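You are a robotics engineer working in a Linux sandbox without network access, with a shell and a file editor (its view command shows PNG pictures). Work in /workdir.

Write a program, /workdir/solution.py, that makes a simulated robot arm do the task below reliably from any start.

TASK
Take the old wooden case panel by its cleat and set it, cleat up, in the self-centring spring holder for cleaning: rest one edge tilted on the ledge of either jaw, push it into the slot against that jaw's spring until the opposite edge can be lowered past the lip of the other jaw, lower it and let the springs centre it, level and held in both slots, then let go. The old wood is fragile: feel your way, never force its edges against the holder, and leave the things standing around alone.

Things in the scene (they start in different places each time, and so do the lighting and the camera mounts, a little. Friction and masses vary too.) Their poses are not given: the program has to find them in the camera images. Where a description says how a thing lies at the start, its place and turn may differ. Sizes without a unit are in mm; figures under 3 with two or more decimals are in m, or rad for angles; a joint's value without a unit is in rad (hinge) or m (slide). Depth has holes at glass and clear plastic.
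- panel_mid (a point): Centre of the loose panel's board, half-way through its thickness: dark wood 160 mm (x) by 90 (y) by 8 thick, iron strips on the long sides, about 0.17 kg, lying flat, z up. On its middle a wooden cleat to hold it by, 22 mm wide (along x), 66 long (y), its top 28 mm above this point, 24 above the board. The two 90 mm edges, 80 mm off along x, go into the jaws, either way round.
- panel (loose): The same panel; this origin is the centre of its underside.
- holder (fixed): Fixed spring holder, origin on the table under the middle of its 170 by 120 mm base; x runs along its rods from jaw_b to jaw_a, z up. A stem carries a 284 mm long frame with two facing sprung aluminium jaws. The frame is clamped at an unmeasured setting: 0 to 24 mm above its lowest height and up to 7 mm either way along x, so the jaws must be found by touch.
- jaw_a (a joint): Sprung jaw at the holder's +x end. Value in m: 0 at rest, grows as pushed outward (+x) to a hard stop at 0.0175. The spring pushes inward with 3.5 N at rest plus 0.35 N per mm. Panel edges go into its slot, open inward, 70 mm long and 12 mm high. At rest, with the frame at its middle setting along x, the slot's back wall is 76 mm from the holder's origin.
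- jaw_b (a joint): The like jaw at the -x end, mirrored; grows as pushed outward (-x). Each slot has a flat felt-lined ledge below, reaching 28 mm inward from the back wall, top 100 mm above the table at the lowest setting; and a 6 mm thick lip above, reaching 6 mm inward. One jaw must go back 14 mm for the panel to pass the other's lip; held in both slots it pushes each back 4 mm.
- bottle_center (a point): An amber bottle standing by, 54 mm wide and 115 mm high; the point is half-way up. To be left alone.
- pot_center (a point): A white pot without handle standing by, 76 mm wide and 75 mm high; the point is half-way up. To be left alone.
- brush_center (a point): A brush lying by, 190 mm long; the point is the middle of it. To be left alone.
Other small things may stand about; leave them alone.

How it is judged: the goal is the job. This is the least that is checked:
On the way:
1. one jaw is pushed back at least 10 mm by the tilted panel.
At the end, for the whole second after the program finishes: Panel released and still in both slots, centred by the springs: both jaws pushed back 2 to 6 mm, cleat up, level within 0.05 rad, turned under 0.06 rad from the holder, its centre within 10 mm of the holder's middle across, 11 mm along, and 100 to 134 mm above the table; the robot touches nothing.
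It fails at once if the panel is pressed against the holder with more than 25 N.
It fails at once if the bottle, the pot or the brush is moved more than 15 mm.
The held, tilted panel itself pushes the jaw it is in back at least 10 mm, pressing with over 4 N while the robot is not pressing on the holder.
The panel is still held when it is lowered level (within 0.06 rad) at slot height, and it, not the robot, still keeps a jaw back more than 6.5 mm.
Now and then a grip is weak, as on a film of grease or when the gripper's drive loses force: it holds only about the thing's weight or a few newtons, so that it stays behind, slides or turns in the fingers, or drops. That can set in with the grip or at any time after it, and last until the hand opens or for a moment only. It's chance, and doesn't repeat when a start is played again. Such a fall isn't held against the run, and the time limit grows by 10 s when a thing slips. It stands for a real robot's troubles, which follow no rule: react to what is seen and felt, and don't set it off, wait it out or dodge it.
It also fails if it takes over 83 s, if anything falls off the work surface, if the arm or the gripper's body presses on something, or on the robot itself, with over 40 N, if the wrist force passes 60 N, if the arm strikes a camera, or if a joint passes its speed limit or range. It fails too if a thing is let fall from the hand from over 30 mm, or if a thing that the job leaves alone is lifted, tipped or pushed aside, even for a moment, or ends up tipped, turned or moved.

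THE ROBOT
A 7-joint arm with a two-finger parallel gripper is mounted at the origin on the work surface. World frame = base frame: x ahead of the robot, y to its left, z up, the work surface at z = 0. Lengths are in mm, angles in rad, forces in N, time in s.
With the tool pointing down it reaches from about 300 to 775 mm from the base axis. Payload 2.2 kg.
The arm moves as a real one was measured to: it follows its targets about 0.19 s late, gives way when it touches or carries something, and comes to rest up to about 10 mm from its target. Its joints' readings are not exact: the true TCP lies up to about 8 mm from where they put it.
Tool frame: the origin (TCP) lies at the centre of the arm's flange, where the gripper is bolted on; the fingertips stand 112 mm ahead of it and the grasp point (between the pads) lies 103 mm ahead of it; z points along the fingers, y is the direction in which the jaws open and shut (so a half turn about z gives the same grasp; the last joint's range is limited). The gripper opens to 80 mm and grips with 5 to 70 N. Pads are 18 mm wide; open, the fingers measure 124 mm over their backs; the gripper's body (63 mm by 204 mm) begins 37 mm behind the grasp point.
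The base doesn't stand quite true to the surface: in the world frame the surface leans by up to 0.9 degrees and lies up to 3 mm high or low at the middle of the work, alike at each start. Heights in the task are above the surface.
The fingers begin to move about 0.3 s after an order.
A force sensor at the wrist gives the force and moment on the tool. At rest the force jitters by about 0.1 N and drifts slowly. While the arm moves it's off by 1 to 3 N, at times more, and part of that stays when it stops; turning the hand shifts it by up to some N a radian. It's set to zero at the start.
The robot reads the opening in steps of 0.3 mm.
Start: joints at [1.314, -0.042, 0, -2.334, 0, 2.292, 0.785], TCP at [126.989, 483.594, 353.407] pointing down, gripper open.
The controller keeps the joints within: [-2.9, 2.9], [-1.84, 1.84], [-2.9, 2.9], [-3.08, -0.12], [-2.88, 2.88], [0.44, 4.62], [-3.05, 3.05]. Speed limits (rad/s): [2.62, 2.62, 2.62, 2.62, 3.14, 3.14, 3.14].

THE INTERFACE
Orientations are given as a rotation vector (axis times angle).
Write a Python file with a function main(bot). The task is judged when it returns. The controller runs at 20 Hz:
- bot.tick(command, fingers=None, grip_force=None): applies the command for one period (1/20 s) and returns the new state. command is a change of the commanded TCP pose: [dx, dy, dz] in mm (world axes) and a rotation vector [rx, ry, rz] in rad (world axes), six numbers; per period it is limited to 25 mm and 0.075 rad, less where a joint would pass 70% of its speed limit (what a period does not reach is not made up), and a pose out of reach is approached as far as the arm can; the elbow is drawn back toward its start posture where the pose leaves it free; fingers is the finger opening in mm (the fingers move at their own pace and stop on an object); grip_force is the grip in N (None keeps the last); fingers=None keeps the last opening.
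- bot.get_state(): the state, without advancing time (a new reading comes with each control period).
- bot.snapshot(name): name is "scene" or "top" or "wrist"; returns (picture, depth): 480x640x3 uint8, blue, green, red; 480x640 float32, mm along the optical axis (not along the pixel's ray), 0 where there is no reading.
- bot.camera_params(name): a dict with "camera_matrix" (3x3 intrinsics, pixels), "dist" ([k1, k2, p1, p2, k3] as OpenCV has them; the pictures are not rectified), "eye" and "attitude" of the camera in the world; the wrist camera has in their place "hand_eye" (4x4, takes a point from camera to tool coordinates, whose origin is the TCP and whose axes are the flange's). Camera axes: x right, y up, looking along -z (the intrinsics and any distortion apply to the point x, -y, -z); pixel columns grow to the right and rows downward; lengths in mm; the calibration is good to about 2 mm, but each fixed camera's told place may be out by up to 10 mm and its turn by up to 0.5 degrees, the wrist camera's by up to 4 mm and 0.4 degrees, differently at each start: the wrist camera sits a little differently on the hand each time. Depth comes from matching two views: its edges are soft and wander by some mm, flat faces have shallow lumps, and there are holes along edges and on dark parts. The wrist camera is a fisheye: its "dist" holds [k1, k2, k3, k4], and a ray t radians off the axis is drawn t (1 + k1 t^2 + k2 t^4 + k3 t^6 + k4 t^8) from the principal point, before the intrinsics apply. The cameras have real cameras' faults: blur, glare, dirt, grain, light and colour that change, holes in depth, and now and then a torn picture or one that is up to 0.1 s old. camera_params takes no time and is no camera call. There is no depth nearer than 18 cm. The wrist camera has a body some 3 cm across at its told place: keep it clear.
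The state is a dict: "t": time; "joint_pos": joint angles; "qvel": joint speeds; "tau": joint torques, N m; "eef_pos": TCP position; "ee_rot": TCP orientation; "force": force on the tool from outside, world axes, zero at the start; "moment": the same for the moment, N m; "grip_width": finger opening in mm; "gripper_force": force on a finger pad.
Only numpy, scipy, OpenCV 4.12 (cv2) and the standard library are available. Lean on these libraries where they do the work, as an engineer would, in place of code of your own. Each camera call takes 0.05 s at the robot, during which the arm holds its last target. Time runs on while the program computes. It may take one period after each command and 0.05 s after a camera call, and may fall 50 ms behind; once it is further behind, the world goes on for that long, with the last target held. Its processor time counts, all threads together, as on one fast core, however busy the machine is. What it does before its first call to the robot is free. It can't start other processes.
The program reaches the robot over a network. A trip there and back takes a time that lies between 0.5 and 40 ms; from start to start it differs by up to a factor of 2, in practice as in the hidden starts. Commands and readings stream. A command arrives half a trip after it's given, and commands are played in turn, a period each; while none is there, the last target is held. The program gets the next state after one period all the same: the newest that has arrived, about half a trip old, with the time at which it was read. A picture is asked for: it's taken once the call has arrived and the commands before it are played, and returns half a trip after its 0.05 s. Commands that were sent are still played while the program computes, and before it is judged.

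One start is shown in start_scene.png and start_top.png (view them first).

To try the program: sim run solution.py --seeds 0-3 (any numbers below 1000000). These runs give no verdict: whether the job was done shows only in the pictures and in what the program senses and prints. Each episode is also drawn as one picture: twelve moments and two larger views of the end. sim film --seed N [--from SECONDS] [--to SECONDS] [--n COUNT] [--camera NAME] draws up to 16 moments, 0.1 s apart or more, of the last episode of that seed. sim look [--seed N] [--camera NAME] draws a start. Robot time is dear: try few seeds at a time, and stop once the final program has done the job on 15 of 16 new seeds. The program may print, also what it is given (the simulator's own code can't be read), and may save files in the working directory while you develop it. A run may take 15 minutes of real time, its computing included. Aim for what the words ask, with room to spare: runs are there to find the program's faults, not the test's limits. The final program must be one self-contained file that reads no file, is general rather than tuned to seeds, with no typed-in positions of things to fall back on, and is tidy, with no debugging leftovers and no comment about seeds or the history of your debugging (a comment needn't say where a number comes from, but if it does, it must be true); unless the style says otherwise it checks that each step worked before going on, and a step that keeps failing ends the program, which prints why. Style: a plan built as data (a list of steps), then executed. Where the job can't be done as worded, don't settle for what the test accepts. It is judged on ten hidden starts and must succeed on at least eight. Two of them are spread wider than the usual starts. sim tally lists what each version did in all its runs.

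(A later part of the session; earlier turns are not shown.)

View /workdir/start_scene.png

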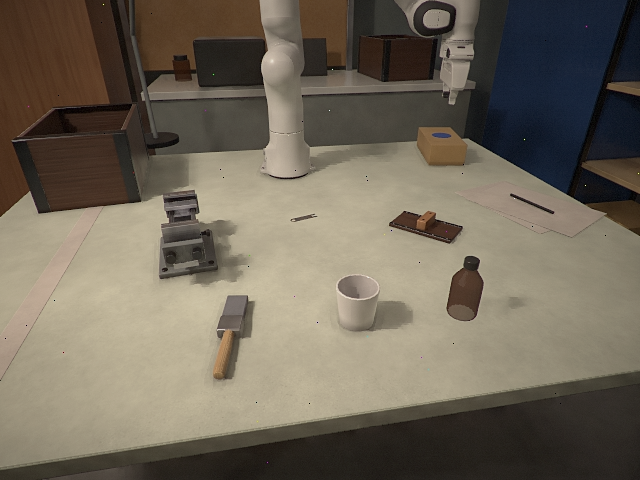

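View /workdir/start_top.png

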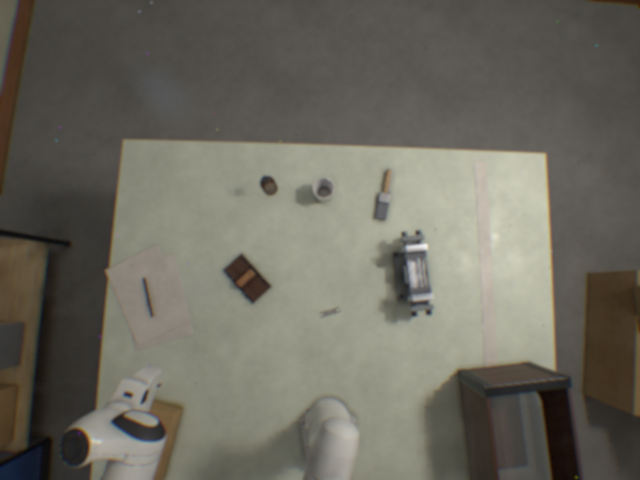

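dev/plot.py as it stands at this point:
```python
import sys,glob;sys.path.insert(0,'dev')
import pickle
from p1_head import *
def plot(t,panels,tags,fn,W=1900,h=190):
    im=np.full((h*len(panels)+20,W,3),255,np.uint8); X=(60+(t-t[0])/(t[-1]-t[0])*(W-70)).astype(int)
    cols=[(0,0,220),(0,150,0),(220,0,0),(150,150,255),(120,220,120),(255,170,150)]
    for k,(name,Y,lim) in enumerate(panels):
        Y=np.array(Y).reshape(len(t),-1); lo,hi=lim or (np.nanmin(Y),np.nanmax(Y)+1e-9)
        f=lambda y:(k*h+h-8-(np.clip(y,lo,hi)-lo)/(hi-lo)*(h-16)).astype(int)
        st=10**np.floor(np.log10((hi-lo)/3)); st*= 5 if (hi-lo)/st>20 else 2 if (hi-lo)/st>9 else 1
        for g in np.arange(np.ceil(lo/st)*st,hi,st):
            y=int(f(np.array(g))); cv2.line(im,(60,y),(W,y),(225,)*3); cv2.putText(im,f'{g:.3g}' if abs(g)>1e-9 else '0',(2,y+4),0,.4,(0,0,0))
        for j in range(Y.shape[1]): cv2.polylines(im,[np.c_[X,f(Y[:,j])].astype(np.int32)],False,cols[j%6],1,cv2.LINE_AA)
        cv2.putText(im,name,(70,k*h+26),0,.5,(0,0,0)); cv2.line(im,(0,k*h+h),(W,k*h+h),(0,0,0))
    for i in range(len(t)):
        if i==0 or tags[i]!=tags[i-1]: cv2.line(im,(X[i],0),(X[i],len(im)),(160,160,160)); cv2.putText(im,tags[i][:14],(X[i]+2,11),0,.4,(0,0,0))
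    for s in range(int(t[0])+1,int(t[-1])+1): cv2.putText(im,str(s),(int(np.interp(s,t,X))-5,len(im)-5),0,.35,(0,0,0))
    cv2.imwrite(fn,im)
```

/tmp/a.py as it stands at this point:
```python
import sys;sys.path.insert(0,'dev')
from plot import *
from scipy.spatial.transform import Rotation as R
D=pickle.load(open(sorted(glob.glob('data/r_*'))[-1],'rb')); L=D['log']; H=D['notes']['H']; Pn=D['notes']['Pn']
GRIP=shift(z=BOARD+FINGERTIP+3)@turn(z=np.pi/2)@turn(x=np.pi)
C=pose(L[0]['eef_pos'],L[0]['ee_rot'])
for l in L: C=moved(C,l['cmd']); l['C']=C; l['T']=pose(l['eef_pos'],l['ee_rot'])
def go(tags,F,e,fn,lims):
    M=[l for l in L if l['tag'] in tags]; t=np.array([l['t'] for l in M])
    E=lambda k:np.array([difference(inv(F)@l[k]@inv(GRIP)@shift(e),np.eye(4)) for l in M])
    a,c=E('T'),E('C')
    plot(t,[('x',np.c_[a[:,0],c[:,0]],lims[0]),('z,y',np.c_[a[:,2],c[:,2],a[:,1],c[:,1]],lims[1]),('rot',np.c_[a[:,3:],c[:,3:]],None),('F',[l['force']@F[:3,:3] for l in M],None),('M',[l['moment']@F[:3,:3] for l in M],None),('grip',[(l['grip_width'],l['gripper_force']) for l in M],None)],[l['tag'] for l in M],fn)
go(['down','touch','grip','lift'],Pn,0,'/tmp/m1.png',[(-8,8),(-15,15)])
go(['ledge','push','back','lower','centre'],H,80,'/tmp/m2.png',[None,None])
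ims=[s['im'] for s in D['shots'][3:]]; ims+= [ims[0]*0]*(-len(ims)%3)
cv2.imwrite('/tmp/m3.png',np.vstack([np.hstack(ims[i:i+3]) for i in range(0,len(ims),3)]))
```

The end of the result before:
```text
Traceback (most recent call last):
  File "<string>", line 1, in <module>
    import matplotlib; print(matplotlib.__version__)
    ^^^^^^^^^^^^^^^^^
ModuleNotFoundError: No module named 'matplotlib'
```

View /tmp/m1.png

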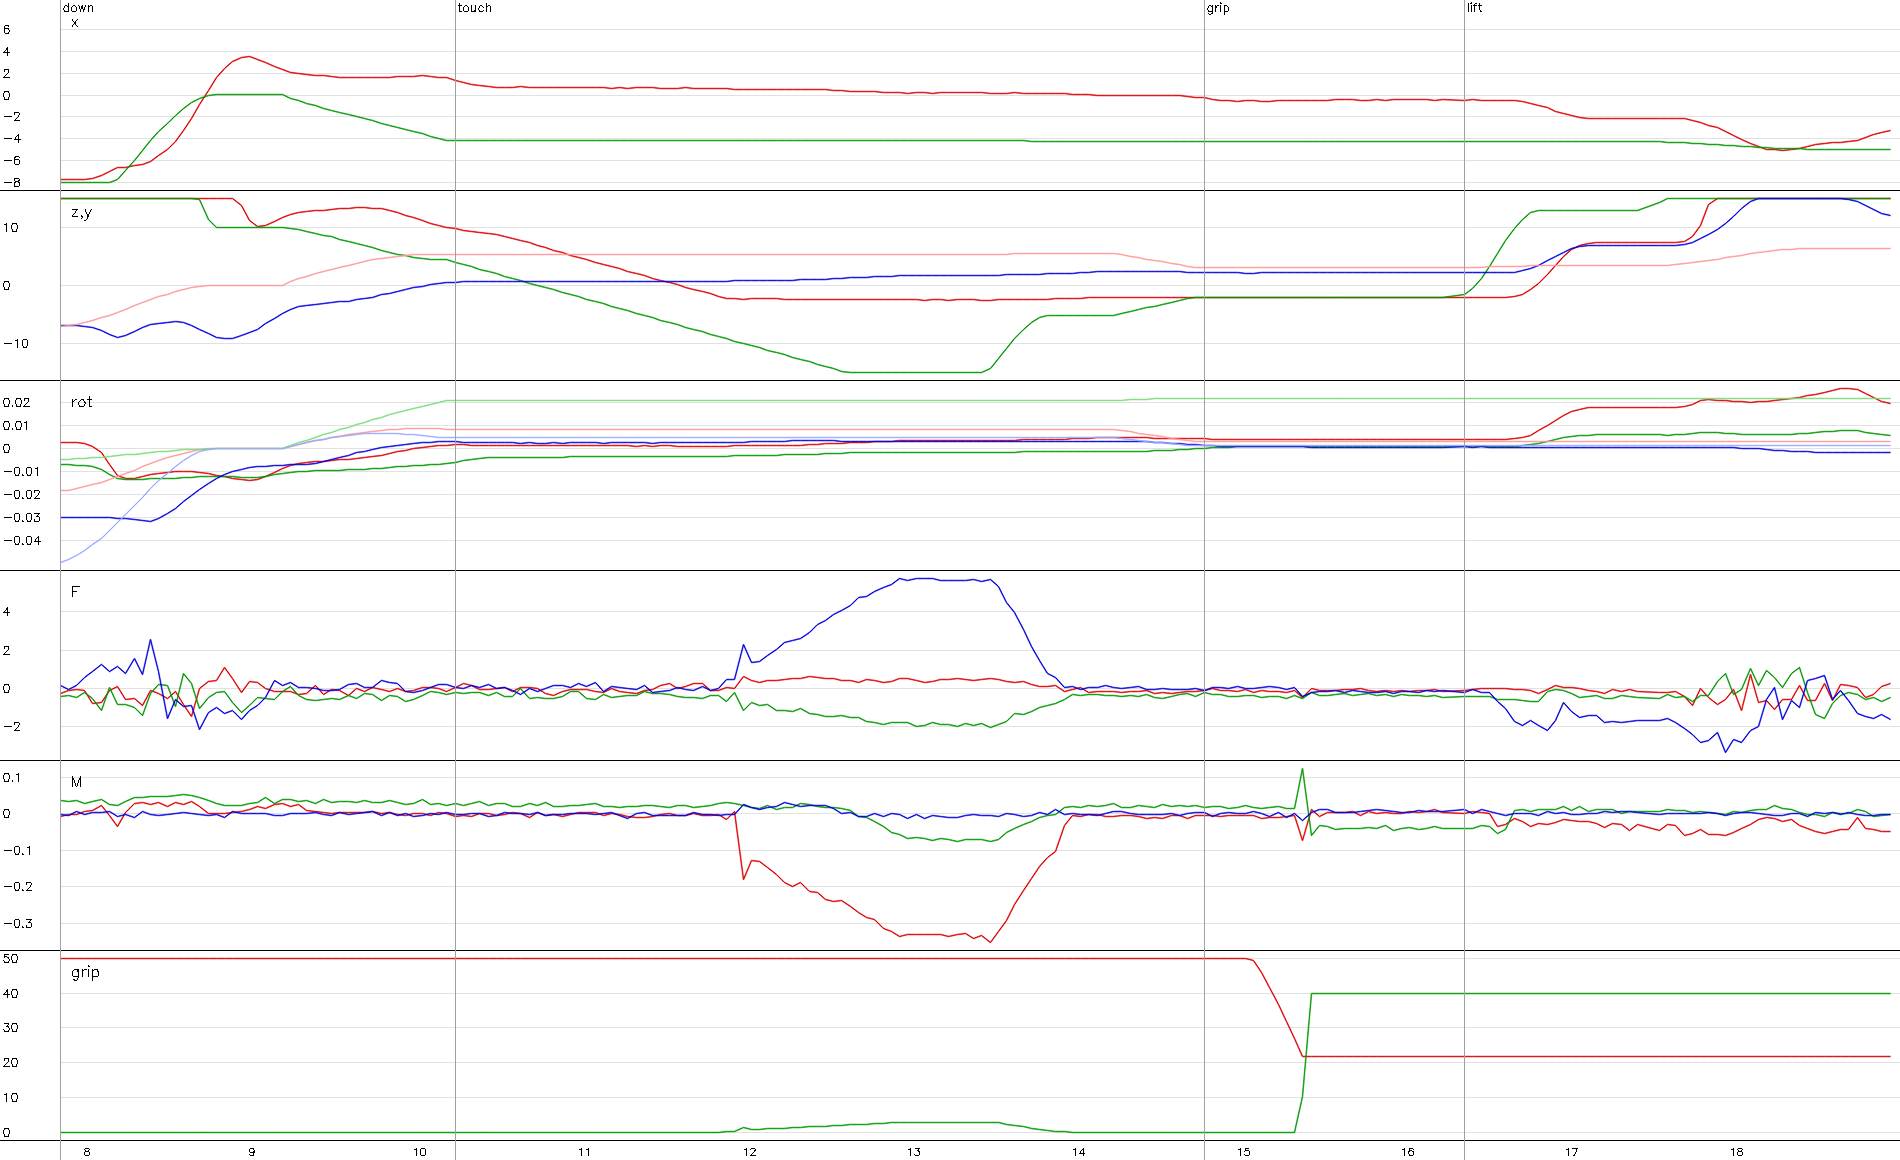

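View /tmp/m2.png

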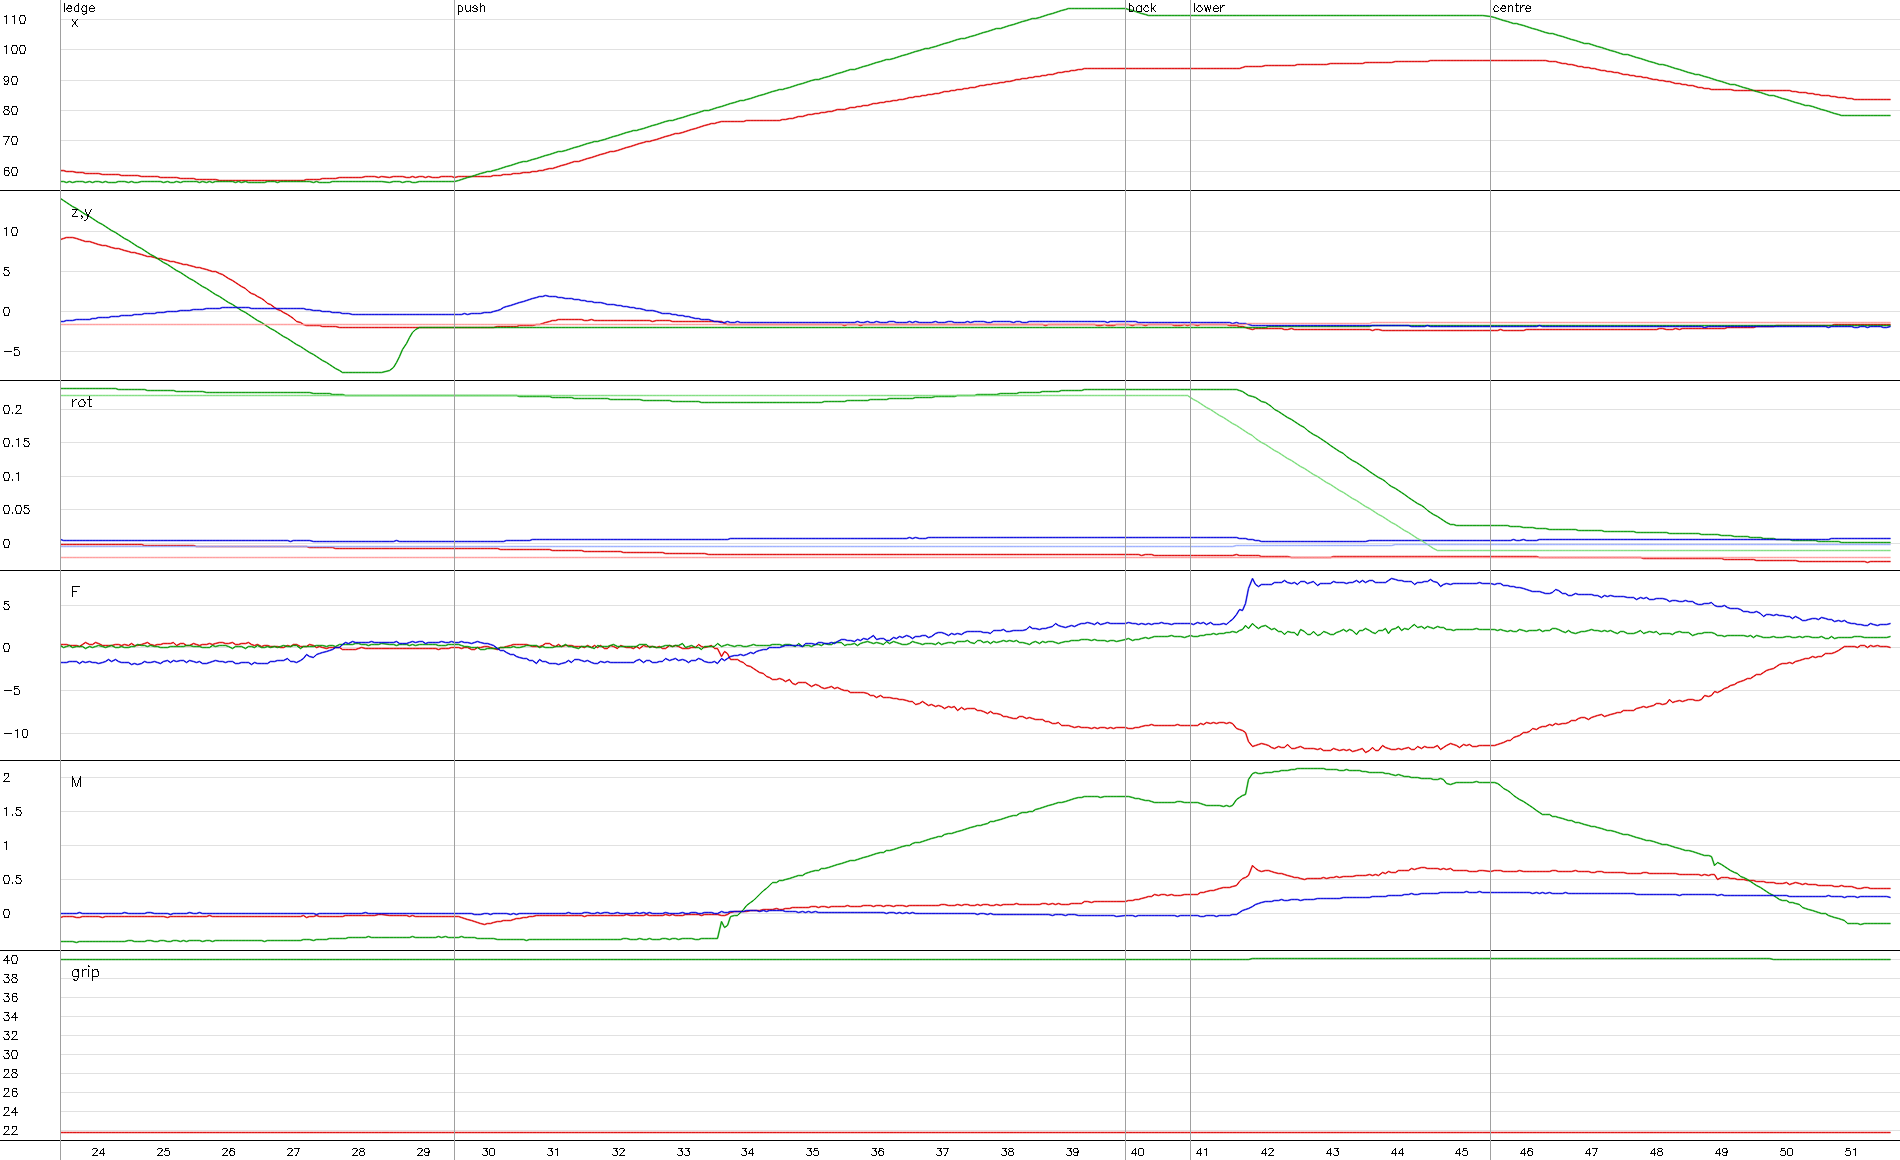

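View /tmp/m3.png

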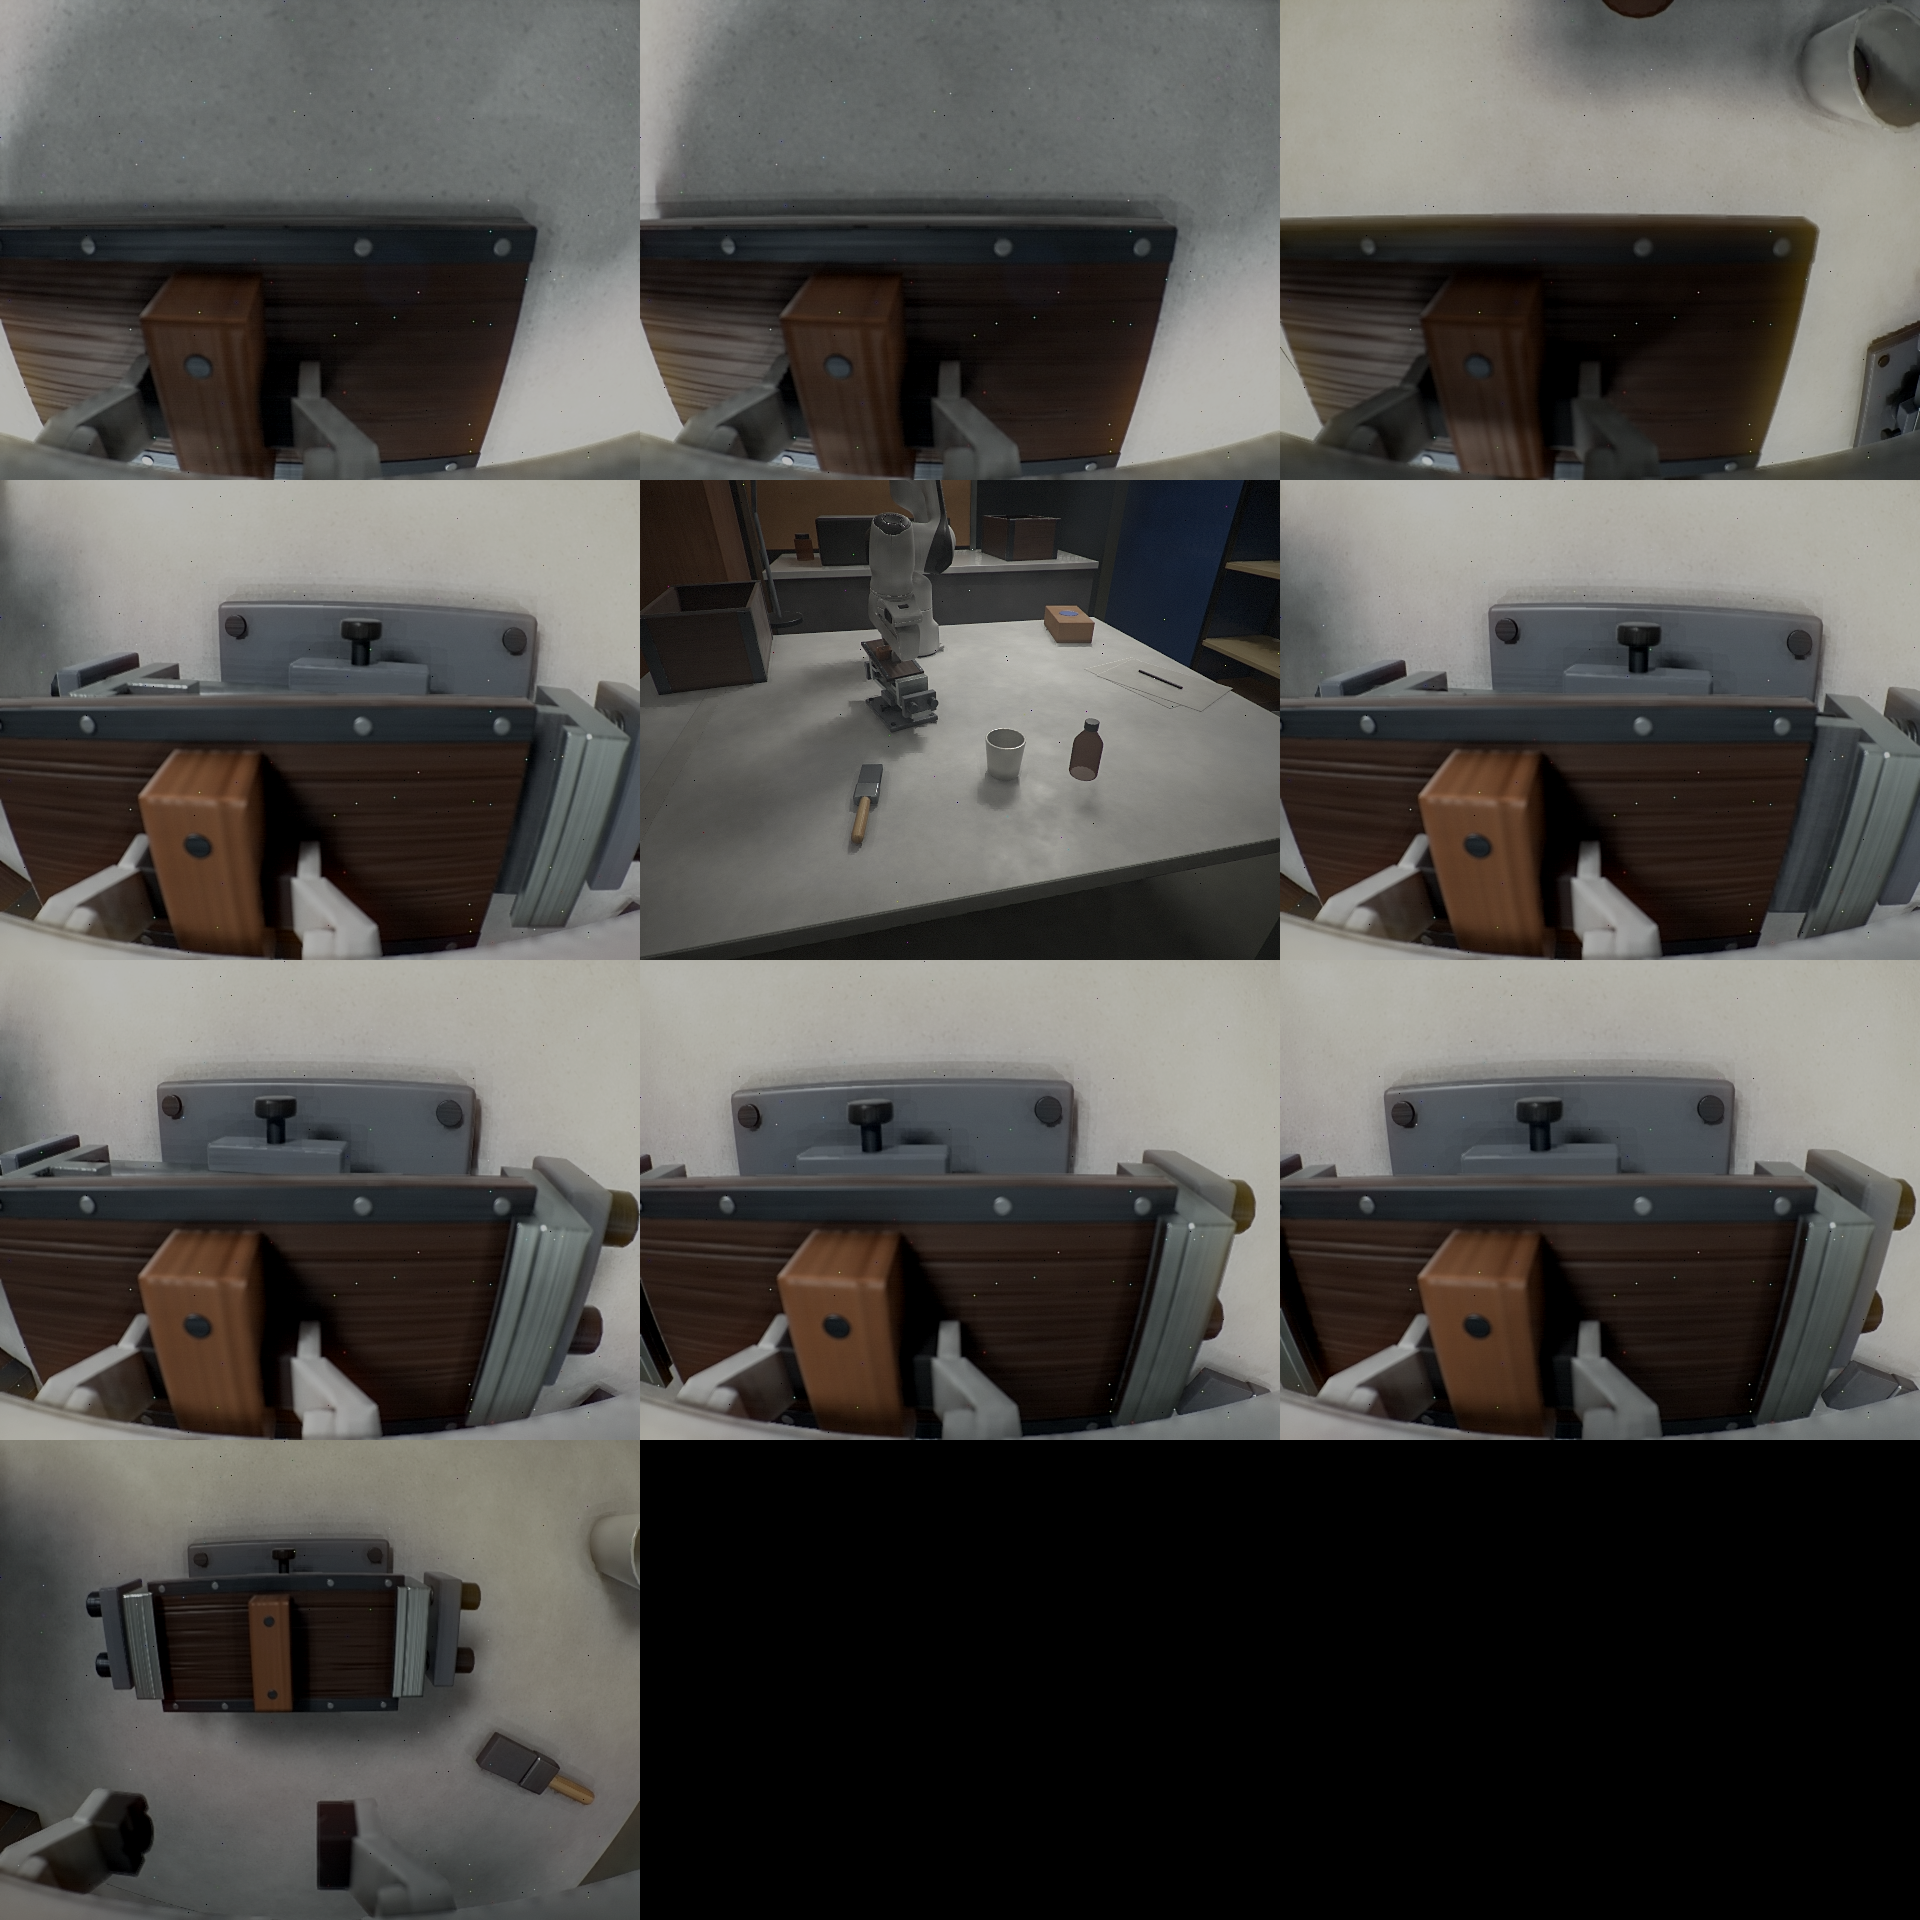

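```bash
cd /workdir; cat > /tmp/a.py <<'E'
import sys;sys.path.insert(0,'dev')
from plot import *
np.set_printoptions(precision=3,suppress=True)
D=pickle.load(open(sorted(glob.glob('data/r_*'))[-1],'rb')); L=D['log']; H=D['notes']['H']; Pn=D['notes']['Pn']
GRIP=shift(z=BOARD+FINGERTIP+.6)@turn(z=np.pi/2)@turn(x=np.pi)
for l in L: l['T']=pose(l['eef_pos'],l['ee_rot'])
b=[l for l in L if l['tag']=='ledge'][5:40]; F0=np.mean([l['force'] for l in b],0); M0=np.mean([l['moment'] for l in b],0)
for l in [l for l in L if l['tag'] in('push','lower','centre')][::12]:
    e=(l['T']@inv(GRIP)@shift(80,0,4))[:3,3]; o=[]
    for back in (0,80,107,130):
        s=(l['T']@shift(z=-back))[:3,3]; o.append(((l['moment']-M0+np.cross(s-e,l['force']-F0)/1000)@H[:3,:3])[1])
    print(l['tag'],(l['force']-F0)@H[:3,:3],np.array(o))
sh=D['shots'][3]; cp=sh['cp']; T=inv(Pn)@pose(sh['s']['eef_pos'],sh['s']['ee_rot'])@cp['hand_eye']; rays=pixel_rays(cp)
for u,v,z in [(88,245,9),(363,247,9),(502,247,9),(199,366,32),(147,461,9),(451,467,9),(535,228,8),(142,318,32),(250,320,32)]:
    d=T[:3,:3]@rays[v,u]; print(T[:3,3]+d*(z-T[2,3])/d[2])
E
python3 /tmp/a.py
```

```text
push [-0.401  0.246  2.341] [0.125 0.053 0.029 0.008]
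push [-0.516 -0.26   1.962] [ 0.075  0.001 -0.024 -0.046]
push [-0.215  0.142  0.177] [ 0.003 -0.016 -0.023 -0.029]
push [-0.161 -0.042 -0.012] [ 0.006 -0.006 -0.011 -0.014]
push [-0.139  0.121 -0.001] [ 0.011  0.    -0.003 -0.007]
push [-0.189 -0.052  0.173] [ 0.017 -0.001 -0.007 -0.012]
push [-0.418 -0.013  0.004] [-0.02  -0.053 -0.064 -0.073]
push [-1.013  0.209  0.485] [ 0.123  0.036  0.007 -0.019]
push [-3.714  0.153  1.541] [ 0.379  0.062 -0.044 -0.135]
push [-4.517  0.169  2.143] [ 0.53   0.141  0.01  -0.102]
push [-5.409  0.158  2.633] [ 0.591  0.123 -0.034 -0.169]
push [-6.256  0.281  2.732] [ 0.641  0.106 -0.075 -0.229]
push [-6.744  0.249  3.173] [ 0.76   0.178 -0.018 -0.185]
push [-7.413  0.556  3.21 ] [ 0.831  0.197 -0.017 -0.2  ]
push [-8.205  0.613  3.702] [ 0.916  0.211 -0.028 -0.23 ]
push [-8.85   0.345  3.844] [ 0.989  0.231 -0.025 -0.244]
push [-9.594  0.722  4.39 ] [ 1.084  0.257 -0.022 -0.26 ]
push [-9.794  0.647  4.547] [ 1.071  0.225 -0.06  -0.303]
lower [-9.235  1.699  4.406] [ 1.007  0.207 -0.062 -0.292]
lower [-11.794   2.478   9.169] [ 1.447  0.372  0.009 -0.3  ]
lower [-12.162   1.832   9.42 ] [ 1.539  0.452  0.085 -0.228]
lower [-12.327   1.98    9.351] [ 1.565  0.488  0.124 -0.185]
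lower [-11.909   1.865   9.341] [ 1.651  0.632  0.288 -0.005]
lower [-12.212   2.397   9.315] [ 1.607  0.59   0.246 -0.046]
lower [-12.035   1.962   9.268] [1.62  0.638 0.306 0.024]
centre [-11.526   1.907   8.969] [1.58  0.639 0.321 0.051]
centre [-9.591  1.81   8.159] [1.372 0.591 0.327 0.102]
centre [-8.574  1.832  7.936] [1.338 0.639 0.404 0.203]
centre [-8.034  1.734  7.698] [1.244 0.591 0.37  0.182]
centre [-6.913  1.371  7.44 ] [1.206 0.644 0.454 0.293]
centre [-6.614  1.533  6.806] [1.055 0.518 0.337 0.183]
centre [-4.506  1.35   6.318] [0.961 0.595 0.472 0.367]
centre [-2.529  1.112  5.594] [0.796 0.591 0.521 0.462]
centre [-1.466  1.086  5.122] [0.677 0.558 0.518 0.484]
centre [-0.211  1.193  4.518] [0.595 0.578 0.572 0.567]
[-37.542  40.525   9.   ]
[32.783 40.23   9.   ]
[68.01  40.126  9.   ]
[-2.262 22.346 32.   ]
[-38.16  -40.763   9.   ]
[ 67.897 -40.862   9.   ]
[77.442 44.858  8.   ]
[-12.973  33.385  32.   ]
[ 9.511 33.943 32.   ]
```

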